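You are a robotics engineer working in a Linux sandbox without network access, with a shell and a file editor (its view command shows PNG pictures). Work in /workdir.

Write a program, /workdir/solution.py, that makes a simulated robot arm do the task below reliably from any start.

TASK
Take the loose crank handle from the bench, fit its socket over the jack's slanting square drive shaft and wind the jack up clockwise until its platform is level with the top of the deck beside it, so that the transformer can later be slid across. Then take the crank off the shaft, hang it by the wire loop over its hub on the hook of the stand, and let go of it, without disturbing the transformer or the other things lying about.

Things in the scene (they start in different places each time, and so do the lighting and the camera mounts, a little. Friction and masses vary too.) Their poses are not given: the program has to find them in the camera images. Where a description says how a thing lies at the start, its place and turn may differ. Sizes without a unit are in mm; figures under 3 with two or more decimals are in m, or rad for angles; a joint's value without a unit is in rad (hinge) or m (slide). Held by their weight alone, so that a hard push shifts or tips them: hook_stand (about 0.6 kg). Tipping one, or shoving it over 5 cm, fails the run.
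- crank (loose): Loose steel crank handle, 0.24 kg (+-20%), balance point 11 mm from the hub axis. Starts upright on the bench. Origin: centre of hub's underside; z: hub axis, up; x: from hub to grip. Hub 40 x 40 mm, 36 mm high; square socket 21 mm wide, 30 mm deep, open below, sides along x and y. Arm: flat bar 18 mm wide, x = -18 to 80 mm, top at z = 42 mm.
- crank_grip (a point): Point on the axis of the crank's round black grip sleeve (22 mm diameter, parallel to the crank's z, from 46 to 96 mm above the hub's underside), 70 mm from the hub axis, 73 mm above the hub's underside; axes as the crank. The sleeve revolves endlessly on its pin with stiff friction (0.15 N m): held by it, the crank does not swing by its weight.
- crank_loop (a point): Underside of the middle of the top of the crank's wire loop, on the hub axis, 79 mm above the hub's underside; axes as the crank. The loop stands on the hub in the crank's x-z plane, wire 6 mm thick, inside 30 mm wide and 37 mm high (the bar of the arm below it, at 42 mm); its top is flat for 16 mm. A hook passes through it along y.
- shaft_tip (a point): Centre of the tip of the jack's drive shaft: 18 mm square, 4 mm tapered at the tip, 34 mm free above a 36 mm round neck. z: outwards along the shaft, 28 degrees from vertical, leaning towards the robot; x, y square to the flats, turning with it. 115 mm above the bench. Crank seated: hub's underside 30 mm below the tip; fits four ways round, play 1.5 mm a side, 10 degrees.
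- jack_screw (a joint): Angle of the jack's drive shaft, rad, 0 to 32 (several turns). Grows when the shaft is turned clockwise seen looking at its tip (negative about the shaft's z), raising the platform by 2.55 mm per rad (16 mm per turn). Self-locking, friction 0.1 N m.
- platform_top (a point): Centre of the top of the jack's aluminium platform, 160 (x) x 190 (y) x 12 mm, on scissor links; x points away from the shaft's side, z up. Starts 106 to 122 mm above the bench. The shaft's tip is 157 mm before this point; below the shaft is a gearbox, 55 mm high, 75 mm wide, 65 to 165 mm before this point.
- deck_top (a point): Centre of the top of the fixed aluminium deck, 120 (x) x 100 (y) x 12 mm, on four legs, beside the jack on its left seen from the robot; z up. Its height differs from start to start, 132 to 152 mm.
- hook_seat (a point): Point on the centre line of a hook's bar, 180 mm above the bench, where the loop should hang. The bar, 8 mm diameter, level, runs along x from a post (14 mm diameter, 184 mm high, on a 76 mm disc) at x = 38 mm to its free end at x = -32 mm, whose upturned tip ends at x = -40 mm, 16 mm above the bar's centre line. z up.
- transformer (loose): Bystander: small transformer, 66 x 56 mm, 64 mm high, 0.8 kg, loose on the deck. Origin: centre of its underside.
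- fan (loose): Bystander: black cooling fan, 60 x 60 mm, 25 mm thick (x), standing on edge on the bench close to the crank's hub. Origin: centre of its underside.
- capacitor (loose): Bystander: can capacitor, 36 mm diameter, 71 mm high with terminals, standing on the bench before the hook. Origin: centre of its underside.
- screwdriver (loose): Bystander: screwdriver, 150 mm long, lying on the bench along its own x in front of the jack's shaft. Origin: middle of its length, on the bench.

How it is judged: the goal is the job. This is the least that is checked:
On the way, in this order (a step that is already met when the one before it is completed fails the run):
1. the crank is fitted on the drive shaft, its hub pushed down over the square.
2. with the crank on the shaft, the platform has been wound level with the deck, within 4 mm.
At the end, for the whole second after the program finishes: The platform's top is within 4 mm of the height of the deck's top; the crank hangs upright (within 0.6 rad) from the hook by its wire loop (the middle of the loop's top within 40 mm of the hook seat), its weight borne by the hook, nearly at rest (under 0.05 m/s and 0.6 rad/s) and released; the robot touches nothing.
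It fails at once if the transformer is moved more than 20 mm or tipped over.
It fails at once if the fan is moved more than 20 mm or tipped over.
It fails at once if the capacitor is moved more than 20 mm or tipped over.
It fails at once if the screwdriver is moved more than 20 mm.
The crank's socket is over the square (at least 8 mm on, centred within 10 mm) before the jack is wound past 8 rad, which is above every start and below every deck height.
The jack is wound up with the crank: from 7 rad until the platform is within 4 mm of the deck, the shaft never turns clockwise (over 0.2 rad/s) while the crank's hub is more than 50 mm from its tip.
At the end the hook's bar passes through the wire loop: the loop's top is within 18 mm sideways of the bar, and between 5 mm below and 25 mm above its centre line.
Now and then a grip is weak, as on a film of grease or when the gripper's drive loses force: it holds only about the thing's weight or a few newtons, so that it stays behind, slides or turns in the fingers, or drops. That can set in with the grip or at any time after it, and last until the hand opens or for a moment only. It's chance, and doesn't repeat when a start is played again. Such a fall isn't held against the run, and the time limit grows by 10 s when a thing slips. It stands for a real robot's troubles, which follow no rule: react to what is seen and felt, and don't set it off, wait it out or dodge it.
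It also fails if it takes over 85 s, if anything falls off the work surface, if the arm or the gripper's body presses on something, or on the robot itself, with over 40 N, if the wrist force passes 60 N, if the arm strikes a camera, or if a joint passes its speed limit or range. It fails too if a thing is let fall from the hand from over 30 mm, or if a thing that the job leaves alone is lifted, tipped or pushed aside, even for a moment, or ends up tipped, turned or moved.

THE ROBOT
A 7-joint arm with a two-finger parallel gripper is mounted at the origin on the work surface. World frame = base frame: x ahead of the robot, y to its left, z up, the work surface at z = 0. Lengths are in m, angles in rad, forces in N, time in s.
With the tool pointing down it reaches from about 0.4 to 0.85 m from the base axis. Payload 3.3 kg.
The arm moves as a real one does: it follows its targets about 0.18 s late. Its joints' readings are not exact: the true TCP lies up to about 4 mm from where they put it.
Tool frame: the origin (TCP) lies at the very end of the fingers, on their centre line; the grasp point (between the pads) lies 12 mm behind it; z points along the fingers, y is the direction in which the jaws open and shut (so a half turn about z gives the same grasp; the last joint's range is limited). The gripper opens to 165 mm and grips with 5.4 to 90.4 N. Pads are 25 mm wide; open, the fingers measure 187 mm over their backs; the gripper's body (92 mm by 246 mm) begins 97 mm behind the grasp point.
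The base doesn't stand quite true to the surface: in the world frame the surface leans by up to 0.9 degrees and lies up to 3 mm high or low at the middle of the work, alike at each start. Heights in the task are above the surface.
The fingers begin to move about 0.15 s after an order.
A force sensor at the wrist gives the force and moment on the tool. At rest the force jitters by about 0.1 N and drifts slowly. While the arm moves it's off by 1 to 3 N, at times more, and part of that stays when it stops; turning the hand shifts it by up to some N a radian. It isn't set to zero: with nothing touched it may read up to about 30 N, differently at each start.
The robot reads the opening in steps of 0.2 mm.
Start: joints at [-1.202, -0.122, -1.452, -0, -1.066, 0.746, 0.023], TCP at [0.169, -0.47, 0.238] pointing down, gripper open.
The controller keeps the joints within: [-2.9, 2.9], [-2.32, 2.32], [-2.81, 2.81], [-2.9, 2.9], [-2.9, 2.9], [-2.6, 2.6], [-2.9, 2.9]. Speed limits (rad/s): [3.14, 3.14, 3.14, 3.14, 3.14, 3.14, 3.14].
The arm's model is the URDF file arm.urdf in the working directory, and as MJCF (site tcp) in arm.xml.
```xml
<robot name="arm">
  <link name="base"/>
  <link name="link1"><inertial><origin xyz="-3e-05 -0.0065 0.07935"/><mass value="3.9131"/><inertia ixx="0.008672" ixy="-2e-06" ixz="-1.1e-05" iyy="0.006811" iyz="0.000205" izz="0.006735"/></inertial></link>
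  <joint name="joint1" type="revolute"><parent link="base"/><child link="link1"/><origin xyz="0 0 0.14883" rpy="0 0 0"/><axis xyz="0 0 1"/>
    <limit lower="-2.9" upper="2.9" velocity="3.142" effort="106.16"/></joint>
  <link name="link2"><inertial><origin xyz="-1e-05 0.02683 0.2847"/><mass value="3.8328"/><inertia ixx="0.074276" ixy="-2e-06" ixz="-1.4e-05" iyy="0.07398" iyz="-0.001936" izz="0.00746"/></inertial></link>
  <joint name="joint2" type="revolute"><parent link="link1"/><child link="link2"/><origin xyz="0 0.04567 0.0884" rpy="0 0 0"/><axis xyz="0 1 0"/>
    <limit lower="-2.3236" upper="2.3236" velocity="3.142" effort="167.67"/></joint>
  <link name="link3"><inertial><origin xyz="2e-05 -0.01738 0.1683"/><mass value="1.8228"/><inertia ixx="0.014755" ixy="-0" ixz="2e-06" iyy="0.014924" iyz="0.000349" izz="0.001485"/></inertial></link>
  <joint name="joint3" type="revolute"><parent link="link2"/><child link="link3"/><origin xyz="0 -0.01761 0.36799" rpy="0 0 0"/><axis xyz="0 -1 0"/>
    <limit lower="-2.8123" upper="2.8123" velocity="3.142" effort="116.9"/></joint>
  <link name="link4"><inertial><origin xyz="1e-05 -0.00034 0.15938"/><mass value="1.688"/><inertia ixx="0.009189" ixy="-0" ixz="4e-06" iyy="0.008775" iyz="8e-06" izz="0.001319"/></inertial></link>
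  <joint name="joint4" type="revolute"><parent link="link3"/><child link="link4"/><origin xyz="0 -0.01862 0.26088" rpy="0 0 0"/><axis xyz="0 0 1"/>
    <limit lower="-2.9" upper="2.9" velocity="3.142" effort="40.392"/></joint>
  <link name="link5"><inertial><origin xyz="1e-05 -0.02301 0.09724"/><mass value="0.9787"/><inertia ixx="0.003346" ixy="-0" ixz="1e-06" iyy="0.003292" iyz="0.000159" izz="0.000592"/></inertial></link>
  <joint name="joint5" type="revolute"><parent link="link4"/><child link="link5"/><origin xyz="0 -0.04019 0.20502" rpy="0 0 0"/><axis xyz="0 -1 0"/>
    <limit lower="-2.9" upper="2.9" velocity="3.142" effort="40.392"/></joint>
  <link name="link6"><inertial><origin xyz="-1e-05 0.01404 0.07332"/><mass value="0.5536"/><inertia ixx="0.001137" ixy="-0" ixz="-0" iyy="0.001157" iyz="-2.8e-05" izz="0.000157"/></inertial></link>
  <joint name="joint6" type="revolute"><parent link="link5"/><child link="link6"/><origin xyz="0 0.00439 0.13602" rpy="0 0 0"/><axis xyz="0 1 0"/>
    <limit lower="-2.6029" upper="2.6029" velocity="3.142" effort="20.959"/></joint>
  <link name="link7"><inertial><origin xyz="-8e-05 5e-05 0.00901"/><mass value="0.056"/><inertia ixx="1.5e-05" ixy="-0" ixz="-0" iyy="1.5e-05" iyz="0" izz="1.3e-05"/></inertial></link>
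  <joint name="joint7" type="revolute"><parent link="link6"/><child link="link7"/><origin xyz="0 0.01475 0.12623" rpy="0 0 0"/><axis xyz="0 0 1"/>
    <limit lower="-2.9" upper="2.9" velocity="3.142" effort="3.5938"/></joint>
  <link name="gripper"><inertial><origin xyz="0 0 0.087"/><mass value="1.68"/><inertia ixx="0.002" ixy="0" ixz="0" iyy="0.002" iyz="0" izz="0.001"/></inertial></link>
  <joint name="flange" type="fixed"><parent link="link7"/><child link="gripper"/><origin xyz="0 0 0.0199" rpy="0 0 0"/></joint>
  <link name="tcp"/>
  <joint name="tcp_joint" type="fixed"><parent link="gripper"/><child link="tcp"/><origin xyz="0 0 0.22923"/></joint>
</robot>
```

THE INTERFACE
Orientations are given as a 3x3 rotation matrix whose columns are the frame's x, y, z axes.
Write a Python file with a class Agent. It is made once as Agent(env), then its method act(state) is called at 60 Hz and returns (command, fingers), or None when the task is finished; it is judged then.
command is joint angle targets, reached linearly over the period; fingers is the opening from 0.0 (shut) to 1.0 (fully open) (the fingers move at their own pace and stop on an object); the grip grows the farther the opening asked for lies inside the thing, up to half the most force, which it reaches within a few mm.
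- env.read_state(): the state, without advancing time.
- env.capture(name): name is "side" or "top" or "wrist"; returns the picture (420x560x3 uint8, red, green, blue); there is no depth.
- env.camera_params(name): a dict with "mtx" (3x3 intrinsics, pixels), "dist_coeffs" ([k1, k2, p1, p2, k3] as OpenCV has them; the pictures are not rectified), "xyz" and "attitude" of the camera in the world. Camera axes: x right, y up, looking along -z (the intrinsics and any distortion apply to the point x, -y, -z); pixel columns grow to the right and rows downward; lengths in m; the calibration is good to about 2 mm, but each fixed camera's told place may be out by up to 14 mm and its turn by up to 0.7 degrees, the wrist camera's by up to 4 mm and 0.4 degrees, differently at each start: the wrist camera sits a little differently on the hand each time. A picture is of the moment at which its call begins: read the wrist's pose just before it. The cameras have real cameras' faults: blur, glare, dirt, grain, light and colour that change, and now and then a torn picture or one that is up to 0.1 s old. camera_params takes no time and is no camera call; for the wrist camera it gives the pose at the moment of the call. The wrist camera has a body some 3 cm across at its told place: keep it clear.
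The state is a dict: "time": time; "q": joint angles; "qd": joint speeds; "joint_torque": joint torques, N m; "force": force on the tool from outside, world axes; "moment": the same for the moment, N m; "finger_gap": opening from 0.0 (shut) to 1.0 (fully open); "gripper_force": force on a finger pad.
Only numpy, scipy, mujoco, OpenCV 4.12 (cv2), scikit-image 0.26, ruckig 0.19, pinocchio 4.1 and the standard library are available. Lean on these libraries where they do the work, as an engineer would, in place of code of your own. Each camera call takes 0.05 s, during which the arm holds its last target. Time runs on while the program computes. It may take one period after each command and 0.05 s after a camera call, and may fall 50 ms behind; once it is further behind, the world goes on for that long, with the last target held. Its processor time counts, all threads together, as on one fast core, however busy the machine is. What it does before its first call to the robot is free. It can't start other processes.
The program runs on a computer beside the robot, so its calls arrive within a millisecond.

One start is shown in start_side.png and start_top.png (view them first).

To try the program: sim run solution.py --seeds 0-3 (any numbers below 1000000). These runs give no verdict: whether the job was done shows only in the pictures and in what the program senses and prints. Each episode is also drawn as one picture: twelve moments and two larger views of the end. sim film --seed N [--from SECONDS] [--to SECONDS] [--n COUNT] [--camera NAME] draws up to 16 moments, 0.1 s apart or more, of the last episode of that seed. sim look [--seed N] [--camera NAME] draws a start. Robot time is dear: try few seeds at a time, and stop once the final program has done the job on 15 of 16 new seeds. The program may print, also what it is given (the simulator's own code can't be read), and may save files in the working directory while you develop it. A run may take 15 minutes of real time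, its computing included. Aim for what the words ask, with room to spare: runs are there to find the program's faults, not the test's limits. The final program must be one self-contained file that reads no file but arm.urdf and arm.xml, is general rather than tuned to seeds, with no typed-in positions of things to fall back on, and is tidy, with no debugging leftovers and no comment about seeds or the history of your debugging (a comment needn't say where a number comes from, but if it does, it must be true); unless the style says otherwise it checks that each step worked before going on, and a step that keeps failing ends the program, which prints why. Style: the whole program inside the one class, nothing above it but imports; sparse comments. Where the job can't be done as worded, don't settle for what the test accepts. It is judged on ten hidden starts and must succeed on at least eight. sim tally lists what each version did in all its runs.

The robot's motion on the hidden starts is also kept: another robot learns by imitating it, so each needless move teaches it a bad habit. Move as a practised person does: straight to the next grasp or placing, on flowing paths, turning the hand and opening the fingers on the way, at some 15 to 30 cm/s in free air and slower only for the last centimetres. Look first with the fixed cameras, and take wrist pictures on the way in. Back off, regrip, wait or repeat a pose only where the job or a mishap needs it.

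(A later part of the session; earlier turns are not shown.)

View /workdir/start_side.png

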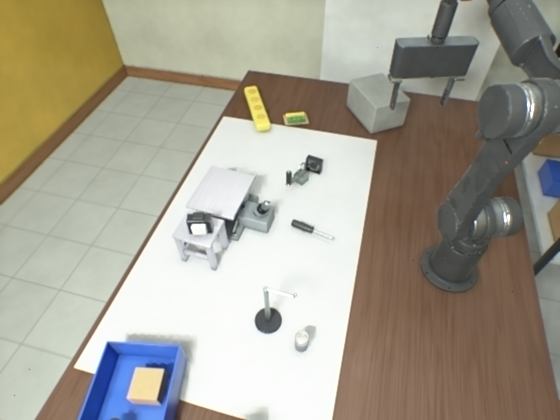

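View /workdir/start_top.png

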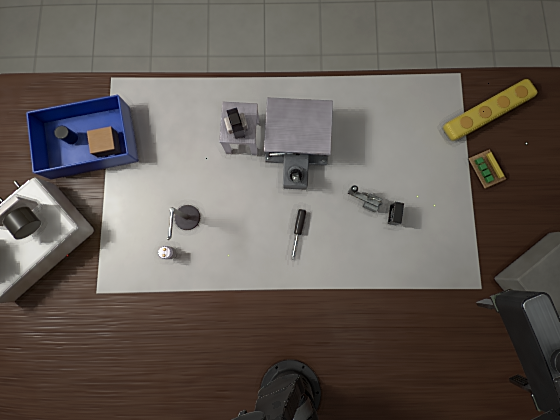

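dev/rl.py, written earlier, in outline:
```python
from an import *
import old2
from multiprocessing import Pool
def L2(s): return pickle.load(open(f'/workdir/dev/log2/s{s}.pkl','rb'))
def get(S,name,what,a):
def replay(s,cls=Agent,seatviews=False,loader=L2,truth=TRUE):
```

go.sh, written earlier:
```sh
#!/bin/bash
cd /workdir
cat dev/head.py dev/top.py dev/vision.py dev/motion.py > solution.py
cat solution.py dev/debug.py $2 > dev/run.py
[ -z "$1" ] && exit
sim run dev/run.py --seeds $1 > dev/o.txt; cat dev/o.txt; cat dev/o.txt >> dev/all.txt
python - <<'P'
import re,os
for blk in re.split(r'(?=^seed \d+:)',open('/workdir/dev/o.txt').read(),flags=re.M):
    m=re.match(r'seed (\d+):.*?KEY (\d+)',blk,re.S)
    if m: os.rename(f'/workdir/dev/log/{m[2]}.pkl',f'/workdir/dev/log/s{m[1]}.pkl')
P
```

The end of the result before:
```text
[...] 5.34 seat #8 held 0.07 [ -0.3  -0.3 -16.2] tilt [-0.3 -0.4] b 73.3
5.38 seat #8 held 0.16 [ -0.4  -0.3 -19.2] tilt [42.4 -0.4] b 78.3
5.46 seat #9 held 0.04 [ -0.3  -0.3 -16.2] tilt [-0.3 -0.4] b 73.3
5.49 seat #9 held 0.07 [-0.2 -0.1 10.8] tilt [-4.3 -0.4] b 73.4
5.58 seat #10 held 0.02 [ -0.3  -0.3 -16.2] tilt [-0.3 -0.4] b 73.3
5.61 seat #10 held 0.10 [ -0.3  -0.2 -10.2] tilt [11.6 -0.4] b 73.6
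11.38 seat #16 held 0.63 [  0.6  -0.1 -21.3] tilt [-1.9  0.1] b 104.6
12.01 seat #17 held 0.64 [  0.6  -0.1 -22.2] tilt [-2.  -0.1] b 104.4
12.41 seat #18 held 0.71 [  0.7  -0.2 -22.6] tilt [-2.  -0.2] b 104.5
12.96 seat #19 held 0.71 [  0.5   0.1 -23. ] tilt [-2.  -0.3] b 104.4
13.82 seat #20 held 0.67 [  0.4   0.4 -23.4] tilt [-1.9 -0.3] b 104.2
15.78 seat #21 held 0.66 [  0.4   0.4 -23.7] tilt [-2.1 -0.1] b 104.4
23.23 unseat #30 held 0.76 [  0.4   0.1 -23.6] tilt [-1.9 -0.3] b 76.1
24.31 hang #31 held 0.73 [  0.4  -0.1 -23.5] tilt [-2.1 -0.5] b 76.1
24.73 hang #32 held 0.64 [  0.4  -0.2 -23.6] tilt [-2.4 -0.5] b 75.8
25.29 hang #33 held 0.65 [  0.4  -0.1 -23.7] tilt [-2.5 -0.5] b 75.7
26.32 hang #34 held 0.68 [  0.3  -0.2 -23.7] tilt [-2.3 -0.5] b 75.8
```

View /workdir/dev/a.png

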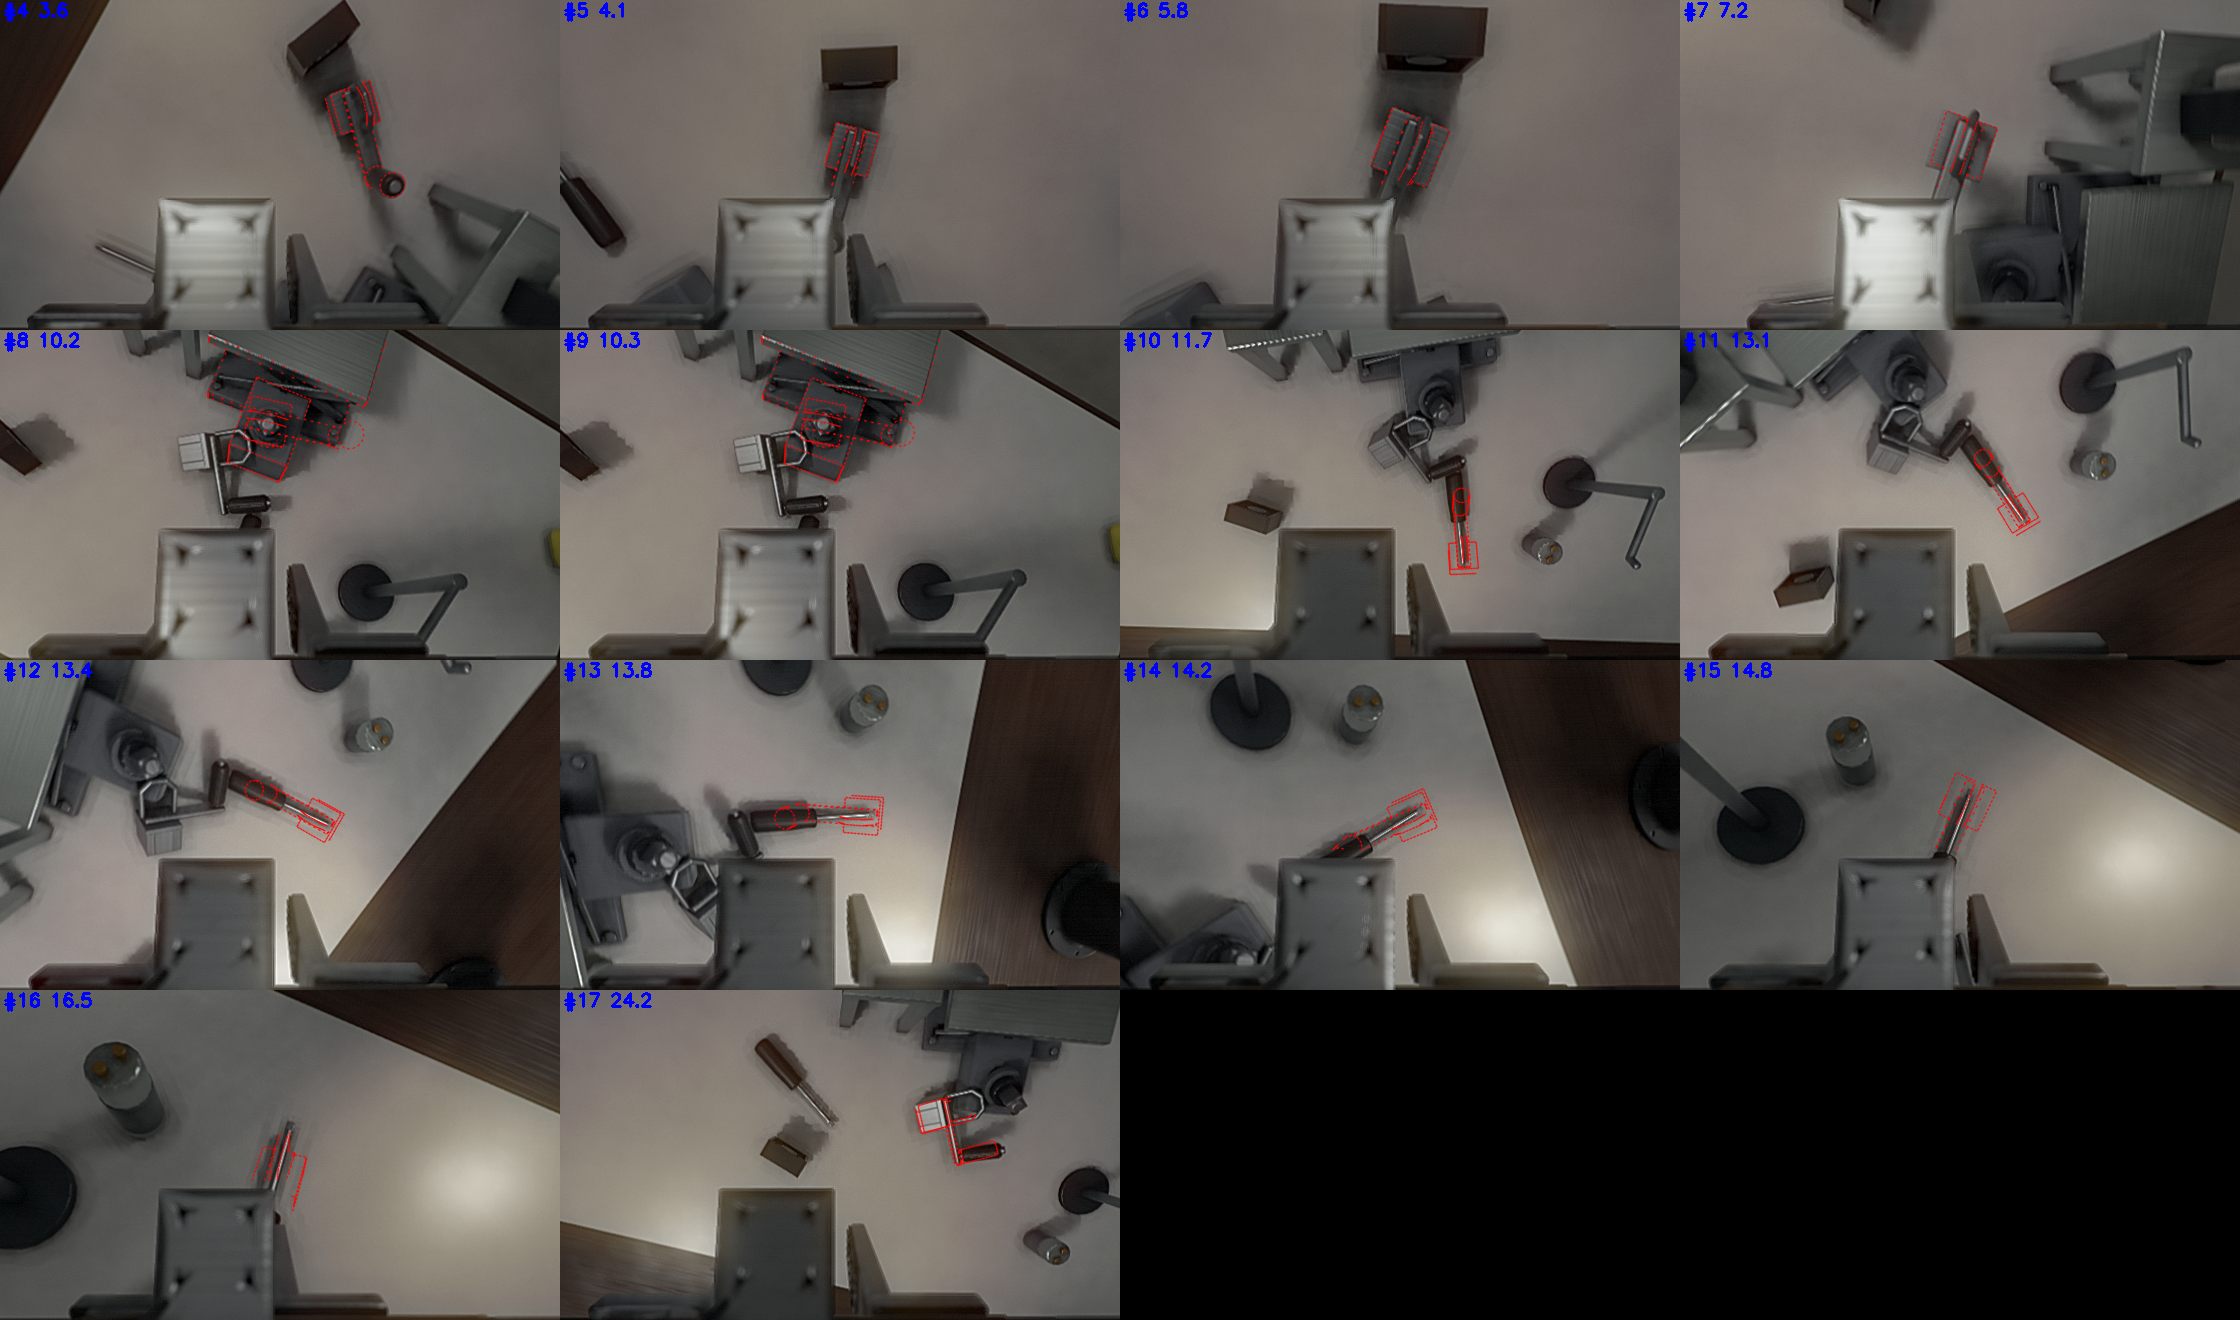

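```bash
cd /workdir && cat > dev/rl3.py <<'E'
from rl import *
def L3(s): return pickle.load(open(f'/workdir/dev/log3/s{s}.pkl','rb'))
def L1(s): return pickle.load(open(f'/workdir/dev/log1/s{s}.pkl','rb'))
A0=Agent(None)
def D_of(l):
    S=l['final']; return 1e3*(get(S,'deck','q',A0)[2]+.142-get(S,'platform','q',A0)[2])
def short(l): S=l['final']; return D_of(l)-1e3*get(S,'platform','p',A0)[2]
D={s:D_of(L2(s))-short(L2(s))+TRUE[s] for s in TRUE}
for s,t in ((4,.7),(5,.2)): D[s]=D_of(L1(s))-short(L1(s))+t
SETS=[(L2,s) for s in TRUE]+[(L3,s) for s in (3,4,5,6,7)]
def one(x,cls=Agent,**k):
    ld,s=x; l=ld(s); return replay(s,cls,loader=ld,truth={s:D[s]-1e3*get(l['final'],'platform','p',A0)[2]},**k)
def f(x):
    a=one(x); return a.err,a.hist
if __name__=='__main__':
    print({k:round(v,1) for k,v in D.items()})
    with Pool(4) as P:
        for x,r in zip(SETS,P.map(f,SETS)): print(x[0].__name__,x[1],r[1].round(1))
    a=one((L3,6)); show(a,'dev/a.png')
    for v in a.records: print((v.pose*1e3).round(1))
E
OPENBLAS_NUM_THREADS=1 python dev/rl3.py
```

View /workdir/dev/a.png

```text
{1: np.float64(154.9), 2: np.float64(129.9), 3: np.float64(148.3), 6: np.float64(148.4), 7: np.float64(136.0), 8: np.float64(145.4), 9: np.float64(147.7), 10: np.float64(150.1), 11: np.float64(137.2), 12: np.float64(143.0), 4: np.float64(145.8), 5: np.float64(148.4)}
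L2 1 [1.3 2.4 4.1 2.2 2.4 1.1]
L2 2 [1.1 0.2 0.9 0.5]
L2 3 [3.6 3.  2.  2.7 2.  1.9 1.7 1.2]
L2 6 [ 2.1 11.6  2.4  1.9  1.5  1.6]
L2 7 [ 4.9  3.5  2.4  0.6 -0.  -0.4 -0.4 -0.5]
L2 8 [ 0.  -1.2 -1.  -0.7 -0.3 -0.1  0.2  0.2]
L2 9 [-0.8  0.3  0.4  0.5  0.6  0.7  0.8]
L2 10 [5.2 0.3 0.4 0.6 0.8 1.1 1.  0.8]
L2 11 [ 1.9  3.  -0.4 -0.3  0.2]
L2 12 [-4.7  0.2  0.1  0.2  0.3  0.5  0.5 -0.7]
L3 3 [3.6 3.4 2.6 2.8 2.  1.9 1.6 1.5]
L3 4 [-0.2  2.6  1.4  1.5  1.7  1.2  1.1  1.1]
L3 5 [ 1.1 -1.1 -1.2 -0.9 -0.8 -0.5 -0.1  0.1]
L3 6 [ 2.1 11.1  3.4  2.6  3.2  3.1  2.8]
L3 7 [ 4.9 -0.3 -0.4 -0.3 -0.1  0.5  0.6  0.3]
[ 0.2 -0.4 -0.7 -0.6 -0.3 -0.2]
[ 0.3 -0.2 -0.9 -0.3 -0.3 -0.8]
[ 1.7  0.  -2.6 -1.8 -0.7  0.3]
[ 1.7  0.2 -1.2 -2.7  0.7 -1.2]
[ 0.1  0.  -0.7 -1.2  1.3 -0.3]
[ 0.  -0.1 -1.3 -3.9 -0.5  1.2]
[ 0.1 -0.1 -0.5 -2.1  0.4 -0.8]
[ 0.4  0.4 -1.  -2.1 -2.7 -3.1]
```

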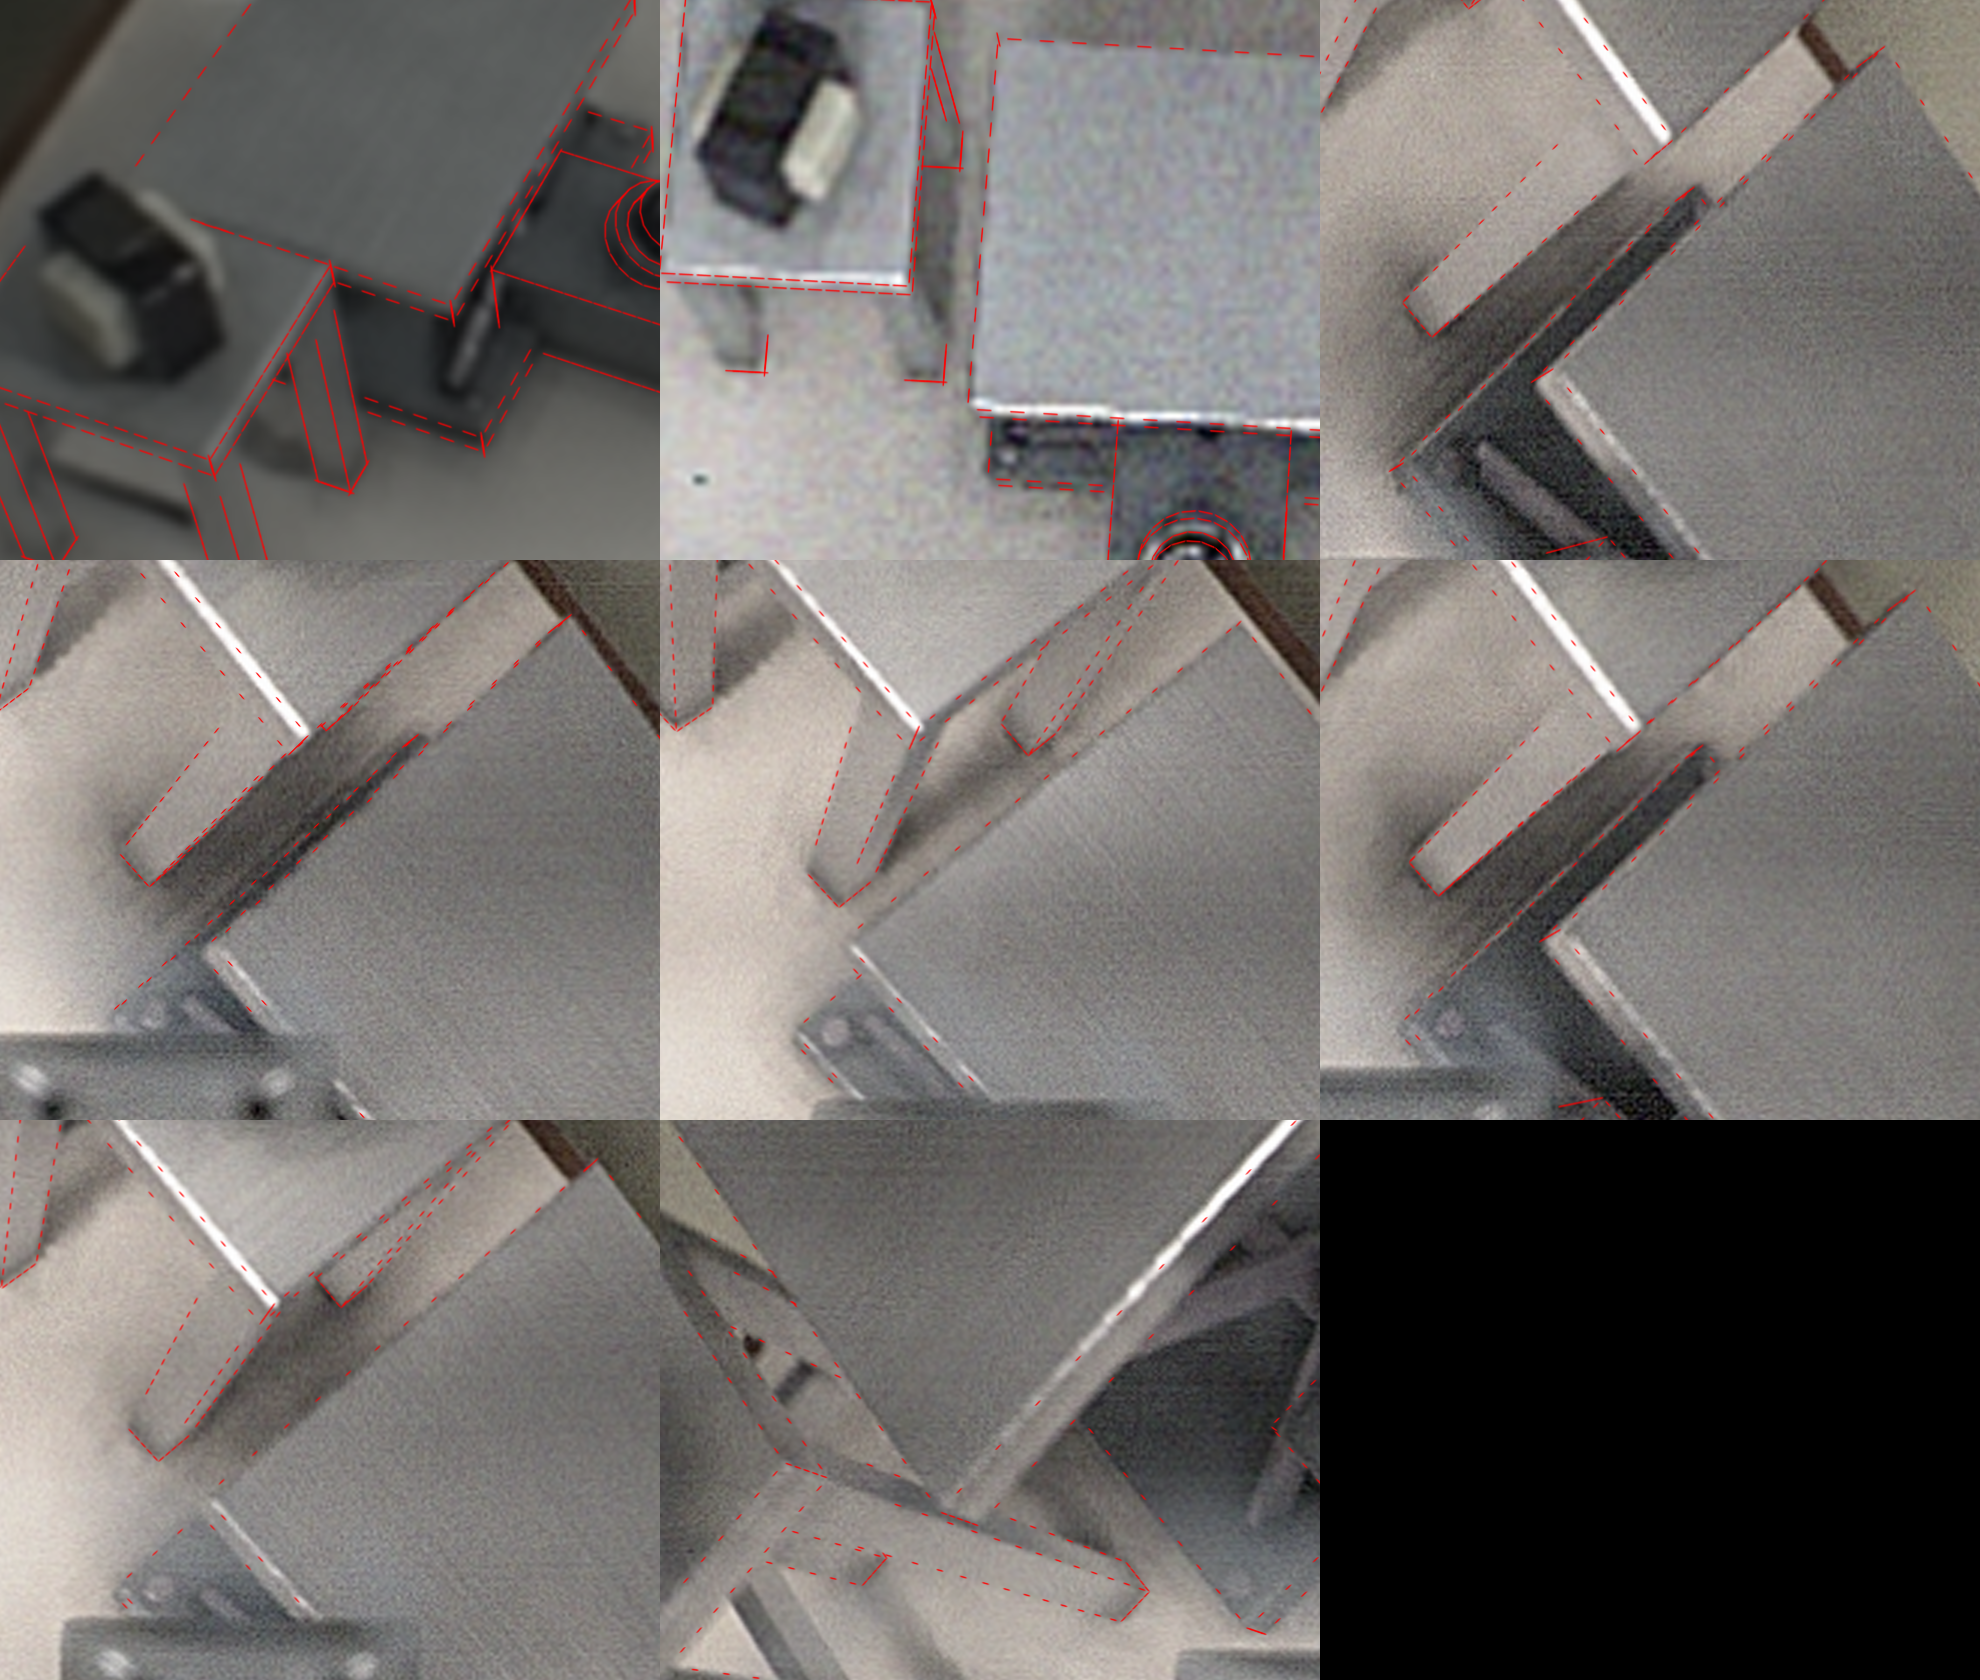

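```bash
cd /workdir && dev/go.sh; wc solution.py; cat -n solution.py | sed -n 1,520p
```

```bash
cd /workdir && cat -n solution.py | sed -n 521,1200p
```

```bash
cd /workdir && cat dev/go.sh dev/rl3.py dev/an.py dev/debug.py dev/touch.py dev/slip.py dev/res.py; wc -l dev/*.py; sim tally
```

```text
 1342  7794 68859 solution.py
     1	import itertools
     2	from types import SimpleNamespace
     3	
     4	import cv2
     5	import mujoco
     6	import numpy as np
     7	from scipy.spatial.transform import Rotation
     8	
     9	
    10	class Agent:
    11	    """Fits the crank on the jack, winds the platform level with the deck and hangs the crank on its hook."""
    12	
    13	    TICK = 1 / 60
    14	    LAG = .2
    15	    SPEED = .27
    16	    WINDING_SPEED = 2.6
    17	    FULL_GAP = .165
    18	    OPEN_GAP = .046
    19	    DOWN = np.diag([-1., 1, -1])
    20	    UP = np.array([0, 0, 1.])
    21	    HUB = np.array([-.07, 0, -.073])  # the hub's underside, from the grip point, which is the crank's origin here
    22	    WEIGHT = 2.35
    23	    LIFT_PER_RAD = .00255
    24	    PLAY = np.radians(10)
    25	    HANGING_TILT = .1
    26	    PIXEL_NOISE = 1.2
    27	    READOUT = .026
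    28	    JACK = ['jack', 'platform', 'neck']
    29	    DECK = ['legs', 'deck']
    30	    STAND = ['stand', 'hook']
    31	    FIXTURES = ['stand', 'hook', 'jack', 'platform', 'legs', 'deck', 'keep_out', 'shaft', 'neck']
    32	    # Edges of the bracket in the wrist camera's view and of the open fingers, in the tool frame, mm.
    33	    HAND_MARKS = [((-63.7, 11.3, -139), (-63.7, -13.5, -139)),
    34	                  ((-63.7, 11.3, -139), (-58, 11.6, -140.4)), ((-63.7, -13.5, -139), (-58, -13.5, -140.4)),
    35	                  ((-12.5, 82.5, -3.5), (12.5, 82.5, -3.5)), ((12.5, 82.5, -45), (12.5, 82.5, -3.5)),
    36	                  ((-12.5, -82.5, -3.5), (12.5, -82.5, -3.5)), ((12.5, -82.5, -45), (12.5, -82.5, -3.5))]
    37	    # Bearings of the hub from the fingers at which the wrist camera sees it; 0 is the camera's side.
    38	    BEARINGS = np.radians([-45, -30, 0, 20, 40, 60, 75, 90, 105])
    39	
    40	    def __init__(self, env):
    41	        cv2.setNumThreads(1)
    42	        self.env = env
    43	        self.arm = mujoco.MjModel.from_xml_path('arm.xml')
    44	        self.joints = mujoco.MjData(self.arm)
    45	        self.random = np.random.default_rng(0)
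    46	        self.build_scene()
    47	        self.rectify, self.blind, self.records = {}, None, []
    48	        self.readout = self.READOUT
    49	        self.spin_votes = np.zeros(45)
    50	        self.clock, self.strokes, self.q, self.fingers = 0., [], None, 1.
    51	        self.angle = self.square = self.wound = 0.
    52	        self.holding = self.on_shaft = self.level = False
    53	        self.script = self.job()
    54	
    55	    def act(self, state):
    56	        self.state = state
    57	        if self.q is None:
    58	            self.q = np.array(state['q'])
    59	            self.start = self.coordinates(*self.fk(self.q))
    60	            self.origin = self.start.copy()
    61	            self.force, self.tare = np.array(state['force']), np.zeros(3)
    62	        self.force += .5 * (state['force'] - self.force)
    63	        try:
    64	            next(self.script)
    65	        except StopIteration:
    66	            return None
    67	        except RuntimeError as error:
    68	            print(f'Stopped: {error}.')
    69	            return None
    70	        self.clock += self.TICK
    71	        self.q = self.ik(*self.frame(self.target(self.clock)), self.q)
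    72	        return self.q.copy(), self.fingers
    73	
    74	    # ---- the job; each step is a generator that yields once per control period ----
    75	
    76	    def job(self):
    77	        yield from self.survey()
    78	        for _ in range(6):
    79	            try:
    80	                if self.pose('crank')[1][2, 2] < .7:
    81	                    yield from self.stand_up()
    82	                yield from self.pick_up()
    83	                if not self.level:
    84	                    yield from self.seat()
    85	                    yield from self.wind()
    86	                if self.on_shaft:
    87	                    yield from self.unseat()
    88	                yield from self.hang()
    89	                return
    90	            except InterruptedError as mishap:
    91	                print(f'Recovering: {mishap}.')
    92	            if (yield from self.recover()) == 'hook' and self.level:
    93	                return
    94	        raise RuntimeError('too many mishaps with the crank')
    95	
    96	    def survey(self):
    97	        for _ in range(2):
    98	            self.lens = self.picture('wrist')
    99	            if (yield from self.fit(self.lens, ['hand'], .45)) >= .45:
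   100	                break
   101	        p, R = self.pose('hand')
   102	        self.blind = self.project(self.lens, p + R @ self.HAND_MARKS[0][0] / 1e3).astype(int)
   103	        unknown = self.snapshot(), self.cov.copy()
   104	        for _ in range(4):
   105	            views = [self.picture('side'), self.picture('top')]
   106	            missing = yield from self.find_fixtures(views)
   107	            if not missing and (yield from self.find_on_bench(views, [np.eye(3)], [4, 4, .5, .3, .3, 4])):
   108	                self.home = self.pose('crank')
   109	                return
   110	            self.restore(unknown[0])
   111	            self.cov = unknown[1].copy()
   112	        raise RuntimeError(f'cannot find the {missing or "crank"}')
   113	
   114	    def grip(self, bearing):
   115	        """The crank's pose in the hand when held by its sleeve with the hub at this bearing."""
   116	        return np.array([0, 0, -.018]), self.yawed(bearing) @ np.diag([1., -1, -1])
   117	
   118	    def awkwardness(self, c):
   119	        return (20 * max(0, abs(c[5] - np.arctan2(c[1], c[0])) - 2.6)
   120	                + 300 * max(0, .025 - self.clearance(c, ['palm', 'hand'])))
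   121	
   122	    def pick_up(self):
   123	        def cost(bearing):
   124	            c = self.goal_for(*self.pose('crank'), self.grip(bearing))
   125	            return .5 * abs(c[5] - self.goal()[5]) + .5 * abs(c[5] - .3) + .8 * abs(bearing - 1.4) + self.awkwardness(c)
   126	
   127	        bearing = min(self.BEARINGS, key=cost)
   128	        yield from self.grasp(lambda: self.grip(bearing))
   129	
   130	    def grasp(self, grip):
   131	        def over(height):
   132	            c = self.goal_for(*self.pose('crank'), grip())
   133	            return c - np.r_[height * self.frame(c)[1][:, 2], 0, 0, 0]
   134	
   135	        if self.clearance(over(0), ['palm']) < .003:
   136	            raise RuntimeError('there is no room for the hand to reach the crank')
   137	        self.fingers = self.OPEN_GAP / self.FULL_GAP
   138	        self.travel(over(.085))
   139	        if not (yield from self.watch(['crank'], lambda: over(.085), .45)):
   140	            raise InterruptedError('the crank is not where it was seen')
   141	        self.glide(over(0), 1.2)
   142	        yield from self.wait(.3)
   143	        yield from self.look(['crank'])
   144	        self.glide(over(0), .45)
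   145	        self.tare = self.force.copy()
   146	        while self.remaining() > 0:
   147	            if self.felt() @ self.frame(self.goal())[1][:, 2] < -8:
   148	                self.freeze()
   149	                raise InterruptedError('a finger has landed on something')
   150	            yield
   151	        self.tare = self.force - self.WEIGHT * self.UP
   152	        for _ in range(3):
   153	            self.fingers, until = 0., self.clock + .8
   154	            while self.state['gripper_force'] < 30 and self.clock < until:
   155	                yield
   156	            if not .018 < self.gap() < .025:
   157	                raise InterruptedError('the fingers have missed the sleeve')
   158	            if self.state['gripper_force'] >= 30:
   159	                break
   160	            self.fingers = self.OPEN_GAP / self.FULL_GAP
   161	            yield from self.wait(.4)
   162	        else:
   163	            raise InterruptedError('the grip is weak')
   164	        self.move_hand_model(self.state)
   165	        p, R = self.pose('crank', 'hand')
   166	        self.gripped = p * [1, 0, 1], R
   167	        self.place('held', *self.gripped, [1.5, .5, 1.5, 1.5, 1.5, 2.5])
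   168	        self.set_holding(True)
   169	
   170	    def set_holding(self, holding):
   171	        self.holding, self.unseen = holding, 0
   172	        self.show('held', holding)
   173	        self.show('crank', not holding)
   174	
   175	    def on_axis(self, angle, depth, aside=0.):
   176	        """Hand goal with the socket this far over the shaft and the crank's arm at this angle round it."""
   177	        tip, axes = self.pose('neck')
   178	        R = axes @ self.yawed(angle)
   179	        return self.goal_for(tip + aside - depth * axes[:, 2] - R @ self.HUB, R)
   180	
   181	    def bearing(self):
   182	        return self.yaw_of(self.pose('held', 'hand')[1])
   183	
   184	    def rate_headings(self):
   185	        """What it costs to wind with the hand turned each way about the shaft: a poor view, or too little room."""
   186	        tip, axes = self.pose('neck')
   187	        headings, costs = np.radians(np.arange(-120, 136, 15)), []
   188	        for heading in headings:
   189	            hand = axes @ self.yawed(heading) @ self.DOWN
   190	            circle = [self.coordinates(tip + axes @ turned @ [.07, 0, .025], hand) for turned in self.yaws(0, 360, 36)]
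   191	            costs.append(abs(heading - .35) + 300 * max(0, .025 - min(self.clearance(c, ['palm']) for c in circle)))
   192	            yield from self.tick()
   193	        self.heading_cost = lambda heading: np.interp(self.wrap(heading), headings, costs, 50, 50)
   194	
   195	    def seat(self):
   196	        def best_angle():
   197	            angles = np.radians(np.arange(0, 360, 5))
   198	            if self.spin_votes.max() > .15:
   199	                angles = self.yaw_of(self.pose('shaft', 'neck')[1]) + np.pi / 2 * np.arange(4)
   200	            return min(angles, key=lambda a: self.heading_cost(a + self.bearing() - np.pi)
   201	                       + .3 * abs(self.wrap(a - self.angle)))
   202	
   203	        def viewpoint():
   204	            self.angle = best_angle()
   205	            return self.on_axis(self.angle, -.045, .04 * self.frame(self.on_axis(self.angle, 0))[1][:, 0])
   206	
   207	        if not self.on_shaft:
   208	            self.angle = np.pi - self.bearing() + .35
   209	            self.shift(.085 * self.UP, .9)
   210	            yield from self.rate_headings()
   211	            yield from self.arrive(.5)
   212	            yield from self.look(slide=.006)
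   213	            self.travel(viewpoint())
   214	        for twists in ([.3, -.3], [.3, -1.3], [.3, -1.3]):
   215	            if not self.on_shaft:
   216	                if not (yield from self.watch(self.JACK, viewpoint, .25, ['shaft'])):
   217	                    raise RuntimeError('the wrist camera cannot make out the jack')
   218	                if self.in_view(['shaft']) > .6:
   219	                    yield from self.look(self.JACK)
   220	                self.angle = best_angle()
   221	                self.correct(self.on_axis(self.angle, -.045))
   222	                self.glide(self.on_axis(self.angle, -.008), .9, max(0, self.remaining() - .6))
   223	                yield from self.arrive(.15)
   224	                yield from self.look(self.JACK)
   225	                self.glide(self.on_axis(self.angle, -.008), .3)
   226	                yield from self.arrive(.15)
   227	                self.tare = self.force.copy()
   228	            if (yield from self.insert(twists)):
   229	                yield from self.look()
   230	                if self.depth() > .024:
   231	                    self.spin_votes[:] = 0
   232	                    return
   233	            self.shift((self.depth() + .04) * self.pose('neck')[1][:, 2], 1.)
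   234	            yield from self.arrive(.3)
   235	            self.on_shaft = False
   236	            self.spin_votes *= .2
   237	            self.correct(viewpoint())
   238	        raise RuntimeError('the socket does not go over the shaft')
   239	
   240	    def depth(self):
   241	        return self.pose('neck')[1][:, 2] @ (self.on_axis(self.angle, 0)[:3] - self.fk(self.state['q'])[0])
   242	
   243	    def insert(self, twists):
   244	        """Feel the socket down the shaft. Where it sits on the square's corners, twist it by the given angles."""
   245	        axis = self.pose('neck')[1][:, 2]
   246	        angle, speed, blocked, until = self.angle, 0., 0., self.clock + 8
   247	        while self.clock < until:
   248	            depth, push = self.depth(), self.felt() @ axis
   249	            if not self.on_shaft:
   250	                self.on_shaft, self.square = depth > .012, self.angle
   251	            if depth > .025 and push > 2.5 or depth > .034:
   252	                self.origin[:3] += axis * (axis @ (self.fk(self.state['q'])[0] - self.goal()[:3]) + .0005)
   253	                return True
   254	            wanted = (.045 if .007 < depth < .018 else .018) * np.clip(1 - push / 5, -.5, 1)
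   255	            speed += np.clip(wanted - speed, -.01, .004)
   256	            self.origin[:3] -= self.TICK * speed * axis
   257	            self.comply(axis)
   258	            blocked = blocked + self.TICK if depth < .009 and (push > 3 or blocked) else 0.
   259	            if blocked > .3 and depth < .0075:
   260	                if not twists:
   261	                    return False
   262	                step = np.clip(angle + twists[0] - self.angle, -.5 * self.TICK, .5 * self.TICK)
   263	                self.origin += self.on_axis(self.angle + step, 0) - self.on_axis(self.angle, 0)
   264	                self.angle += step
   265	                twists = twists[int(abs(step) < 1e-6):]
   266	            yield from self.tick()
   267	        return False
   268	
   269	    def comply(self, axis):
   270	        self.origin[:3] += self.TICK * .0008 * self.beyond(self.felt() - self.felt() @ axis * axis, 1.5)
   271	
   272	    def turn_shaft(self, angle):
   273	        self.square += angle
   274	        self.wound -= angle
   275	        self.world.qpos[self.dofs['shaft']][5] += angle
   276	        self.scene.body('platform').pos[2] -= self.LIFT_PER_RAD * angle
   277	        mujoco.mj_kinematics(self.scene, self.world)
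   278	
   279	    def follow_crank(self):
   280	        """Bring the model's crank, shaft and platform up to date with the hand's way round the shaft."""
   281	        (p, R), (offset, held) = self.fk(self.state['q']), self.pose('held', 'hand')
   282	        arm = p + R @ offset - self.centre
   283	        self.world.qpos[self.dofs['held']][5] += self.yaw_of((R @ held).T @ arm[:, None])
   284	        self.angle += self.wrap(self.yaw_of(self.pose('neck')[1].T @ arm[:, None]) - self.angle)
   285	        slack = self.angle - self.square
   286	        self.turn_shaft(slack - np.clip(slack, -self.PLAY, self.PLAY))
   287	
   288	    def shortfall(self):
   289	        return self.pose('deck', 'platform')[0][2]
   290	
   291	    def wind(self):
   292	        def last_angle():
   293	            angle = self.square - self.shortfall() / self.LIFT_PER_RAD + self.PLAY * direction
   294	            # Every deck is over half a turn up, which is time enough to see it from several sides.
   295	            return min(angle, self.square + self.wound - 3.6)
   296	
   297	        def best_twist():
   298	            """The hand turns a little about the sleeve as it winds, to end with the hub in the camera's view."""
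   299	            options = self.wrap(self.BEARINGS[1:-1] - self.bearing() - self.angle + last_angle())
   300	            if options.min() - .25 < 0 < options.max() + .25 and np.ptp(options) < np.pi:
   301	                return twist
   302	            return twist + min(options, key=lambda more: abs(more) + max(
   303	                self.heading_cost(heading + twist + u * more) for u in np.linspace(.2, 1, 5)))
   304	
   305	        axes = self.pose('neck')[1]
   306	        axis = axes[:, 2]
   307	        (p, hand), (offset, held) = self.frame(self.goal()), self.pose('held', 'hand')
   308	        self.origin, self.strokes = self.goal(), []
   309	        grip = p + hand @ offset
   310	        self.centre = grip - .07 * self.unit(np.cross(np.cross(axis, hand @ held[:, 0]), axis))
   311	        self.angle += self.wrap(self.yaw_of(axes.T @ (grip - self.centre)[:, None]) - self.angle)
   312	        heading = self.yaw_of(axes.T @ hand @ self.DOWN)
   313	        angle, direction, speed = self.angle, -1, 0.
   314	        twist = twist_goal = twist_rate = 0.
   315	        looking, due, planned, until = None, self.clock, False, self.clock + 25
   316	        while self.wound < 24 and self.clock < until:
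   317	            self.follow_crank()
   318	            ahead, force = (last_angle() - angle) * direction, self.felt()
   319	            if np.linalg.norm(force) > 25:
   320	                raise InterruptedError('the crank binds')
   321	            if looking is None and not planned and (len(self.records) >= 5 or self.wound > 3):
   322	                twist_goal, planned = best_twist(), True
   323	            if ahead < .03 and abs(speed) < .3 and looking is None and abs(twist_goal - twist) < .03:
   324	                self.scene.body('platform').pos[2] += self.height_surprise()
   325	                mujoco.mj_kinematics(self.scene, self.world)
   326	                if abs(self.shortfall()) < .0015:
   327	                    self.level = True
   328	                    return
   329	                direction, planned = -np.sign(self.shortfall()), False
   330	            fastest = self.WINDING_SPEED * np.clip(2.2 - np.linalg.norm(force) / 10, .2, 1)
   331	            speed += np.clip(direction * min(fastest, np.sqrt(6 * max(ahead, 0))) - speed, -.08, .08)
   332	            angle += speed * self.TICK
   333	            wanted = np.clip((twist_goal - twist) / max(ahead / self.WINDING_SPEED, .2), -1.3, 1.3)
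   334	            twist_rate += np.clip(wanted - twist_rate, -.07, .07)
   335	            twist += twist_rate * self.TICK
   336	            outward = axes @ self.yawed(self.angle)[:, 0]
   337	            self.centre += self.TICK * .0005 * sum(self.beyond(force @ d * d, 2.5) for d in (outward, axis))
   338	            # The arm's lag shrinks a circle, so it is asked for a slightly wider one.
   339	            grip = self.centre + axes @ self.yawed(angle)[:, 0] * .07 * (1 + .003 * speed ** 2)
   340	            turned = self.turn(axis * twist) @ hand
   341	            self.origin = self.coordinates(grip - turned @ offset, turned)
   342	            if looking is None and self.clock > due and ahead > 1 and len(self.records) < 9:
   343	                due = self.clock + .08
   344	                if self.in_view(['deck']) > .33:
   345	                    looking, due, planned = self.measure_level(), self.clock + .3, False
   346	            if looking is not None and next(looking, 'done') == 'done':
   347	                looking = None
   348	            yield from self.tick()
   349	        raise RuntimeError('the platform does not come level')
   350	
   351	    def unseat(self):
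   352	        axes = self.pose('neck')[1]
   353	        axis, seated = axes[:, 2], self.fk(self.state['q'])[0]
   354	        self.shift(.07 * axes @ self.yawed(self.angle)[:, 1] * .8 * np.copysign(self.PLAY, self.square - self.angle), .4)
   355	        self.shift(.06 * axis, 1.1, .25)
   356	        while self.remaining() > .25:
   357	            if self.on_shaft:
   358	                self.follow_crank()
   359	                self.on_shaft = axis @ (self.fk(self.state['q'])[0] - seated) < .022
   360	            self.comply(axis)
   361	            if np.linalg.norm(self.felt()) > 30:
   362	                self.freeze()
   363	                raise InterruptedError('the crank sticks on the shaft')
   364	            yield from self.tick()
   365	        self.on_shaft = False
   366	        self.loosen('held', [.5, .2, .5, 1, 1, 2])
   367	        yield from self.look()
   368	        # A crank that has slid down the fingers needs that much more lift.
   369	        self.shift(axis * max(0, (self.pose('held', 'hand')[0] - self.gripped[0])[2]), .4)
   370	
   371	    def at_hook(self, side, along, rise, across=0.):
   372	        """Pose of the crank, tilted as it will hang, with its loop this far above where it rests on the bar."""
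   373	        seat, axes = self.pose('hook')
   374	        R = axes @ self.yawed(side * np.pi / 2) @ self.turn([0, self.HANGING_TILT, 0])
   375	        return seat + axes @ [along, 0, rise] - R @ (self.HUB + [across, 0, .075]), R
   376	
   377	    def hang(self):
   378	        def goal(*where):
   379	            return self.goal_for(*self.at_hook(side, *where))
   380	
   381	        def cost(side):
   382	            c = self.goal_for(*self.at_hook(side, 0, 0))
   383	            return abs(c[5] - self.goal()[5]) + 20 * max(0, abs(c[5] - np.arctan2(c[1], c[0])) - 2.6) \
   384	                + 300 * max(0, .025 - self.clearance(c, ['palm']))
   385	
   386	        if self.pose('held')[0][2] < .1:
   387	            self.shift(.1 * self.UP, 1.)
   388	            yield from self.arrive(.6)
   389	            yield from self.look(slide=.006)
   390	        side = min((1, -1), key=cost)
   391	        self.travel(goal(-.085, .022), [-self.pose('hook')[1][:, 0], self.UP])
   392	        for _ in range(3):
   393	            if not (yield from self.watch(self.STAND, lambda: goal(-.085, .022), .35, ['hook'])):
   394	                raise RuntimeError('the wrist camera cannot make out the hook')
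   395	            yield from self.look(self.STAND)
   396	            self.correct(goal(-.085, .022))
   397	            self.glide(goal(0, .022), 1.2, max(0, self.remaining() - .45))
   398	            yield from self.arrive(.3)
   399	            view = self.picture('wrist')
   400	            yield from self.fit(view, ['held'], .5)
   401	            yield from self.fit(view, self.STAND)
   402	            self.glide(goal(0, .007, .004), .6)
   403	            yield from self.arrive(0)
   404	            if (yield from self.lower(.018, .016, 1.8)):
   405	                break
   406	            self.glide(goal(0, .022), .6)
   407	            self.glide(goal(-.085, .022), 1.2, .4)
   408	            self.loosen('stand', [3, 3, 2, 0, 0, 3])
   409	            yield from self.arrive(.3)
   410	        else:
   411	            raise RuntimeError('the hook does not take the weight')
   412	        yield from self.release(.6)
   413	        self.shift(-.075 * self.frame(self.goal())[1][:, 2], 1.)
   414	        yield from self.arrive(.1)
   415	        if not (yield from self.hangs([side])):
   416	            raise InterruptedError('the crank is not on the hook')
   417	
   418	    def lower(self, distance, speed, weight):
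   419	        """Go down until something bears this much of the load."""
   420	        self.tare = self.force.copy()
   421	        for _ in range(int(distance / speed / self.TICK)):
   422	            self.origin[2] -= speed * self.TICK
   423	            yield from self.tick()
   424	            if self.felt()[2] > weight:
   425	                self.origin[2] += self.fk(self.state['q'])[0][2] - self.goal()[2]
   426	                return True
   427	        return False
   428	
   429	    def release(self, seconds):
   430	        self.move_hand_model(self.state)
   431	        self.place('crank', *self.pose('held', 'bench'), [3, 3, 2, 3, 3, 3])
   432	        self.set_holding(False)
   433	        for gap in np.linspace(.02, .03, int(seconds / self.TICK)):
   434	            self.fingers = gap / self.FULL_GAP
   435	            yield
   436	        self.fingers = self.OPEN_GAP / self.FULL_GAP
   437	        yield from self.wait(.2)
   438	
   439	    def hangs(self, sides):
   440	        """Whether the crank is seen hanging from the bar by its loop; waits while it swings."""
   441	        last = None
   442	        for attempt in range(20):
   443	            if last is None:
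   444	                p, R = self.at_hook(sides[attempt % len(sides)], 0, 0, .004)
   445	                self.place('crank', *self.relative(p, R, 'bench'), [6, 6, 6, 5, 5, 6])
   446	            else:
   447	                self.loosen('crank', [2, 2, 3, 3, 3, 3])
   448	            if (yield from self.look(['crank'])) > .45:
   449	                p, R = self.pose('crank', 'hook')
   450	                along, across, up = p + R @ (self.HUB + [0, 0, .079])
   451	                if abs(along) > .035 or abs(across) > .013 or not -.005 < up < .015 or R[2, 2] < .88:
   452	                    return False
   453	                if last is not None and np.linalg.norm(self.rotvec(R @ last.T)) < .03:
   454	                    return True
   455	                last = R
   456	            elif last is None and attempt >= 3:
   457	                return False
   458	            yield from self.wait(.05)
   459	        raise RuntimeError('the crank keeps swinging')
   460	
   461	    # ---- mishaps ----
   462	
   463	    def recover(self):
   464	        """Let go of the crank where that is safe, and find it again. Returns where it is."""
   465	        self.brake()
   466	        self.move_hand_model(self.state)
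   467	        if self.holding and not self.on_shaft and self.gap() > .017:
   468	            try:
   469	                if np.linalg.norm(self.pose('held', 'neck')[0]) < .14:
   470	                    self.shift(.04 * self.pose('neck')[1][:, 2], .7)
   471	                    yield from self.arrive(.3)
   472	                yield from self.set_down()
   473	            except InterruptedError:
   474	                self.brake()
   475	                self.move_hand_model(self.state)
   476	        p, R = self.pose('held' if self.holding else 'crank')
   477	        hub = p + R @ self.HUB
   478	        self.set_holding(False)
   479	        self.fingers = self.OPEN_GAP / self.FULL_GAP
   480	        yield from self.wait(.35)
   481	        self.shift(-.08 * self.frame(self.goal())[1][:, 2], .9)
   482	        yield from self.arrive(.35)
   483	        tip, axes = self.pose('neck')
   484	        if np.linalg.norm(hub - tip) < .09:
   485	            hand = axes @ self.yawed(.35) @ self.DOWN
   486	            self.travel(self.coordinates(tip + hand @ [.11, 0, -.16], hand))
   487	            yield from self.arrive(0)
   488	            if (yield from self.find_on_shaft()):
   489	                return 'shaft'
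   490	        self.on_shaft = False
   491	        hand = self.yawed(np.arctan2(hub[1], hub[0])) @ self.DOWN
   492	        self.travel(self.coordinates(np.r_[hub[:2], .32] + .08 * hand[:, 0], hand))
   493	        yield from self.arrive(0)
   494	        if np.linalg.norm(hub - self.pose('hook')[0]) < .13 and (yield from self.hangs([1, -1])):
   495	            return 'hook'
   496	        rests = [self.turn(v) for v in np.radians([(0, 0, 0), (0, 31, 0), (90, 0, 0), (-90, 0, 0), (0, -90, 0)])]
   497	        for cameras in (['wrist'], ['wrist'], ['side', 'top'], ['side', 'top']):
   498	            if 'top' in cameras:
   499	                self.travel(self.start + [0, 0, .06, 0, 0, 0])
   500	                yield from self.arrive(0)
   501	            if (yield from self.find_on_bench([self.picture(c) for c in cameras], rests, [5, 5, 2, 3, 3, 5])):
   502	                return 'bench'
   503	        raise RuntimeError('cannot find the crank after losing it')
   504	
   505	    def stand_up(self):
   506	        """Take a fallen crank by its sleeve, the hand leaning towards it as far as there is room, and set it upright."""
   507	        def grip(lean, flip):
   508	            p, R = self.pose('crank')
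   509	            jaws = self.unit(np.cross(self.UP, R[:, 2]))
   510	            fingers = -self.turn(lean * jaws) @ self.UP
   511	            hand = np.c_[np.cross(flip * jaws, fingers), flip * jaws, fingers]
   512	            room = self.pose('crank', 'bench')[0][2] - .004 - .013 * np.sin(lean)
   513	            return np.array([0, 0, -min(.014, room / np.cos(lean))]), hand.T @ R
   514	
   515	        def cost(way):
   516	            c = self.goal_for(*self.pose('crank'), grip(*way))
   517	            return .2 * abs(c[5] - self.goal()[5]) - 3 * way[0] + self.awkwardness(c)
   518	
   519	        way = min(itertools.product(np.radians([45, 35, 25, 15, 0]), (1, -1)), key=cost)
   520	        yield from self.grasp(lambda: grip(*way))
```

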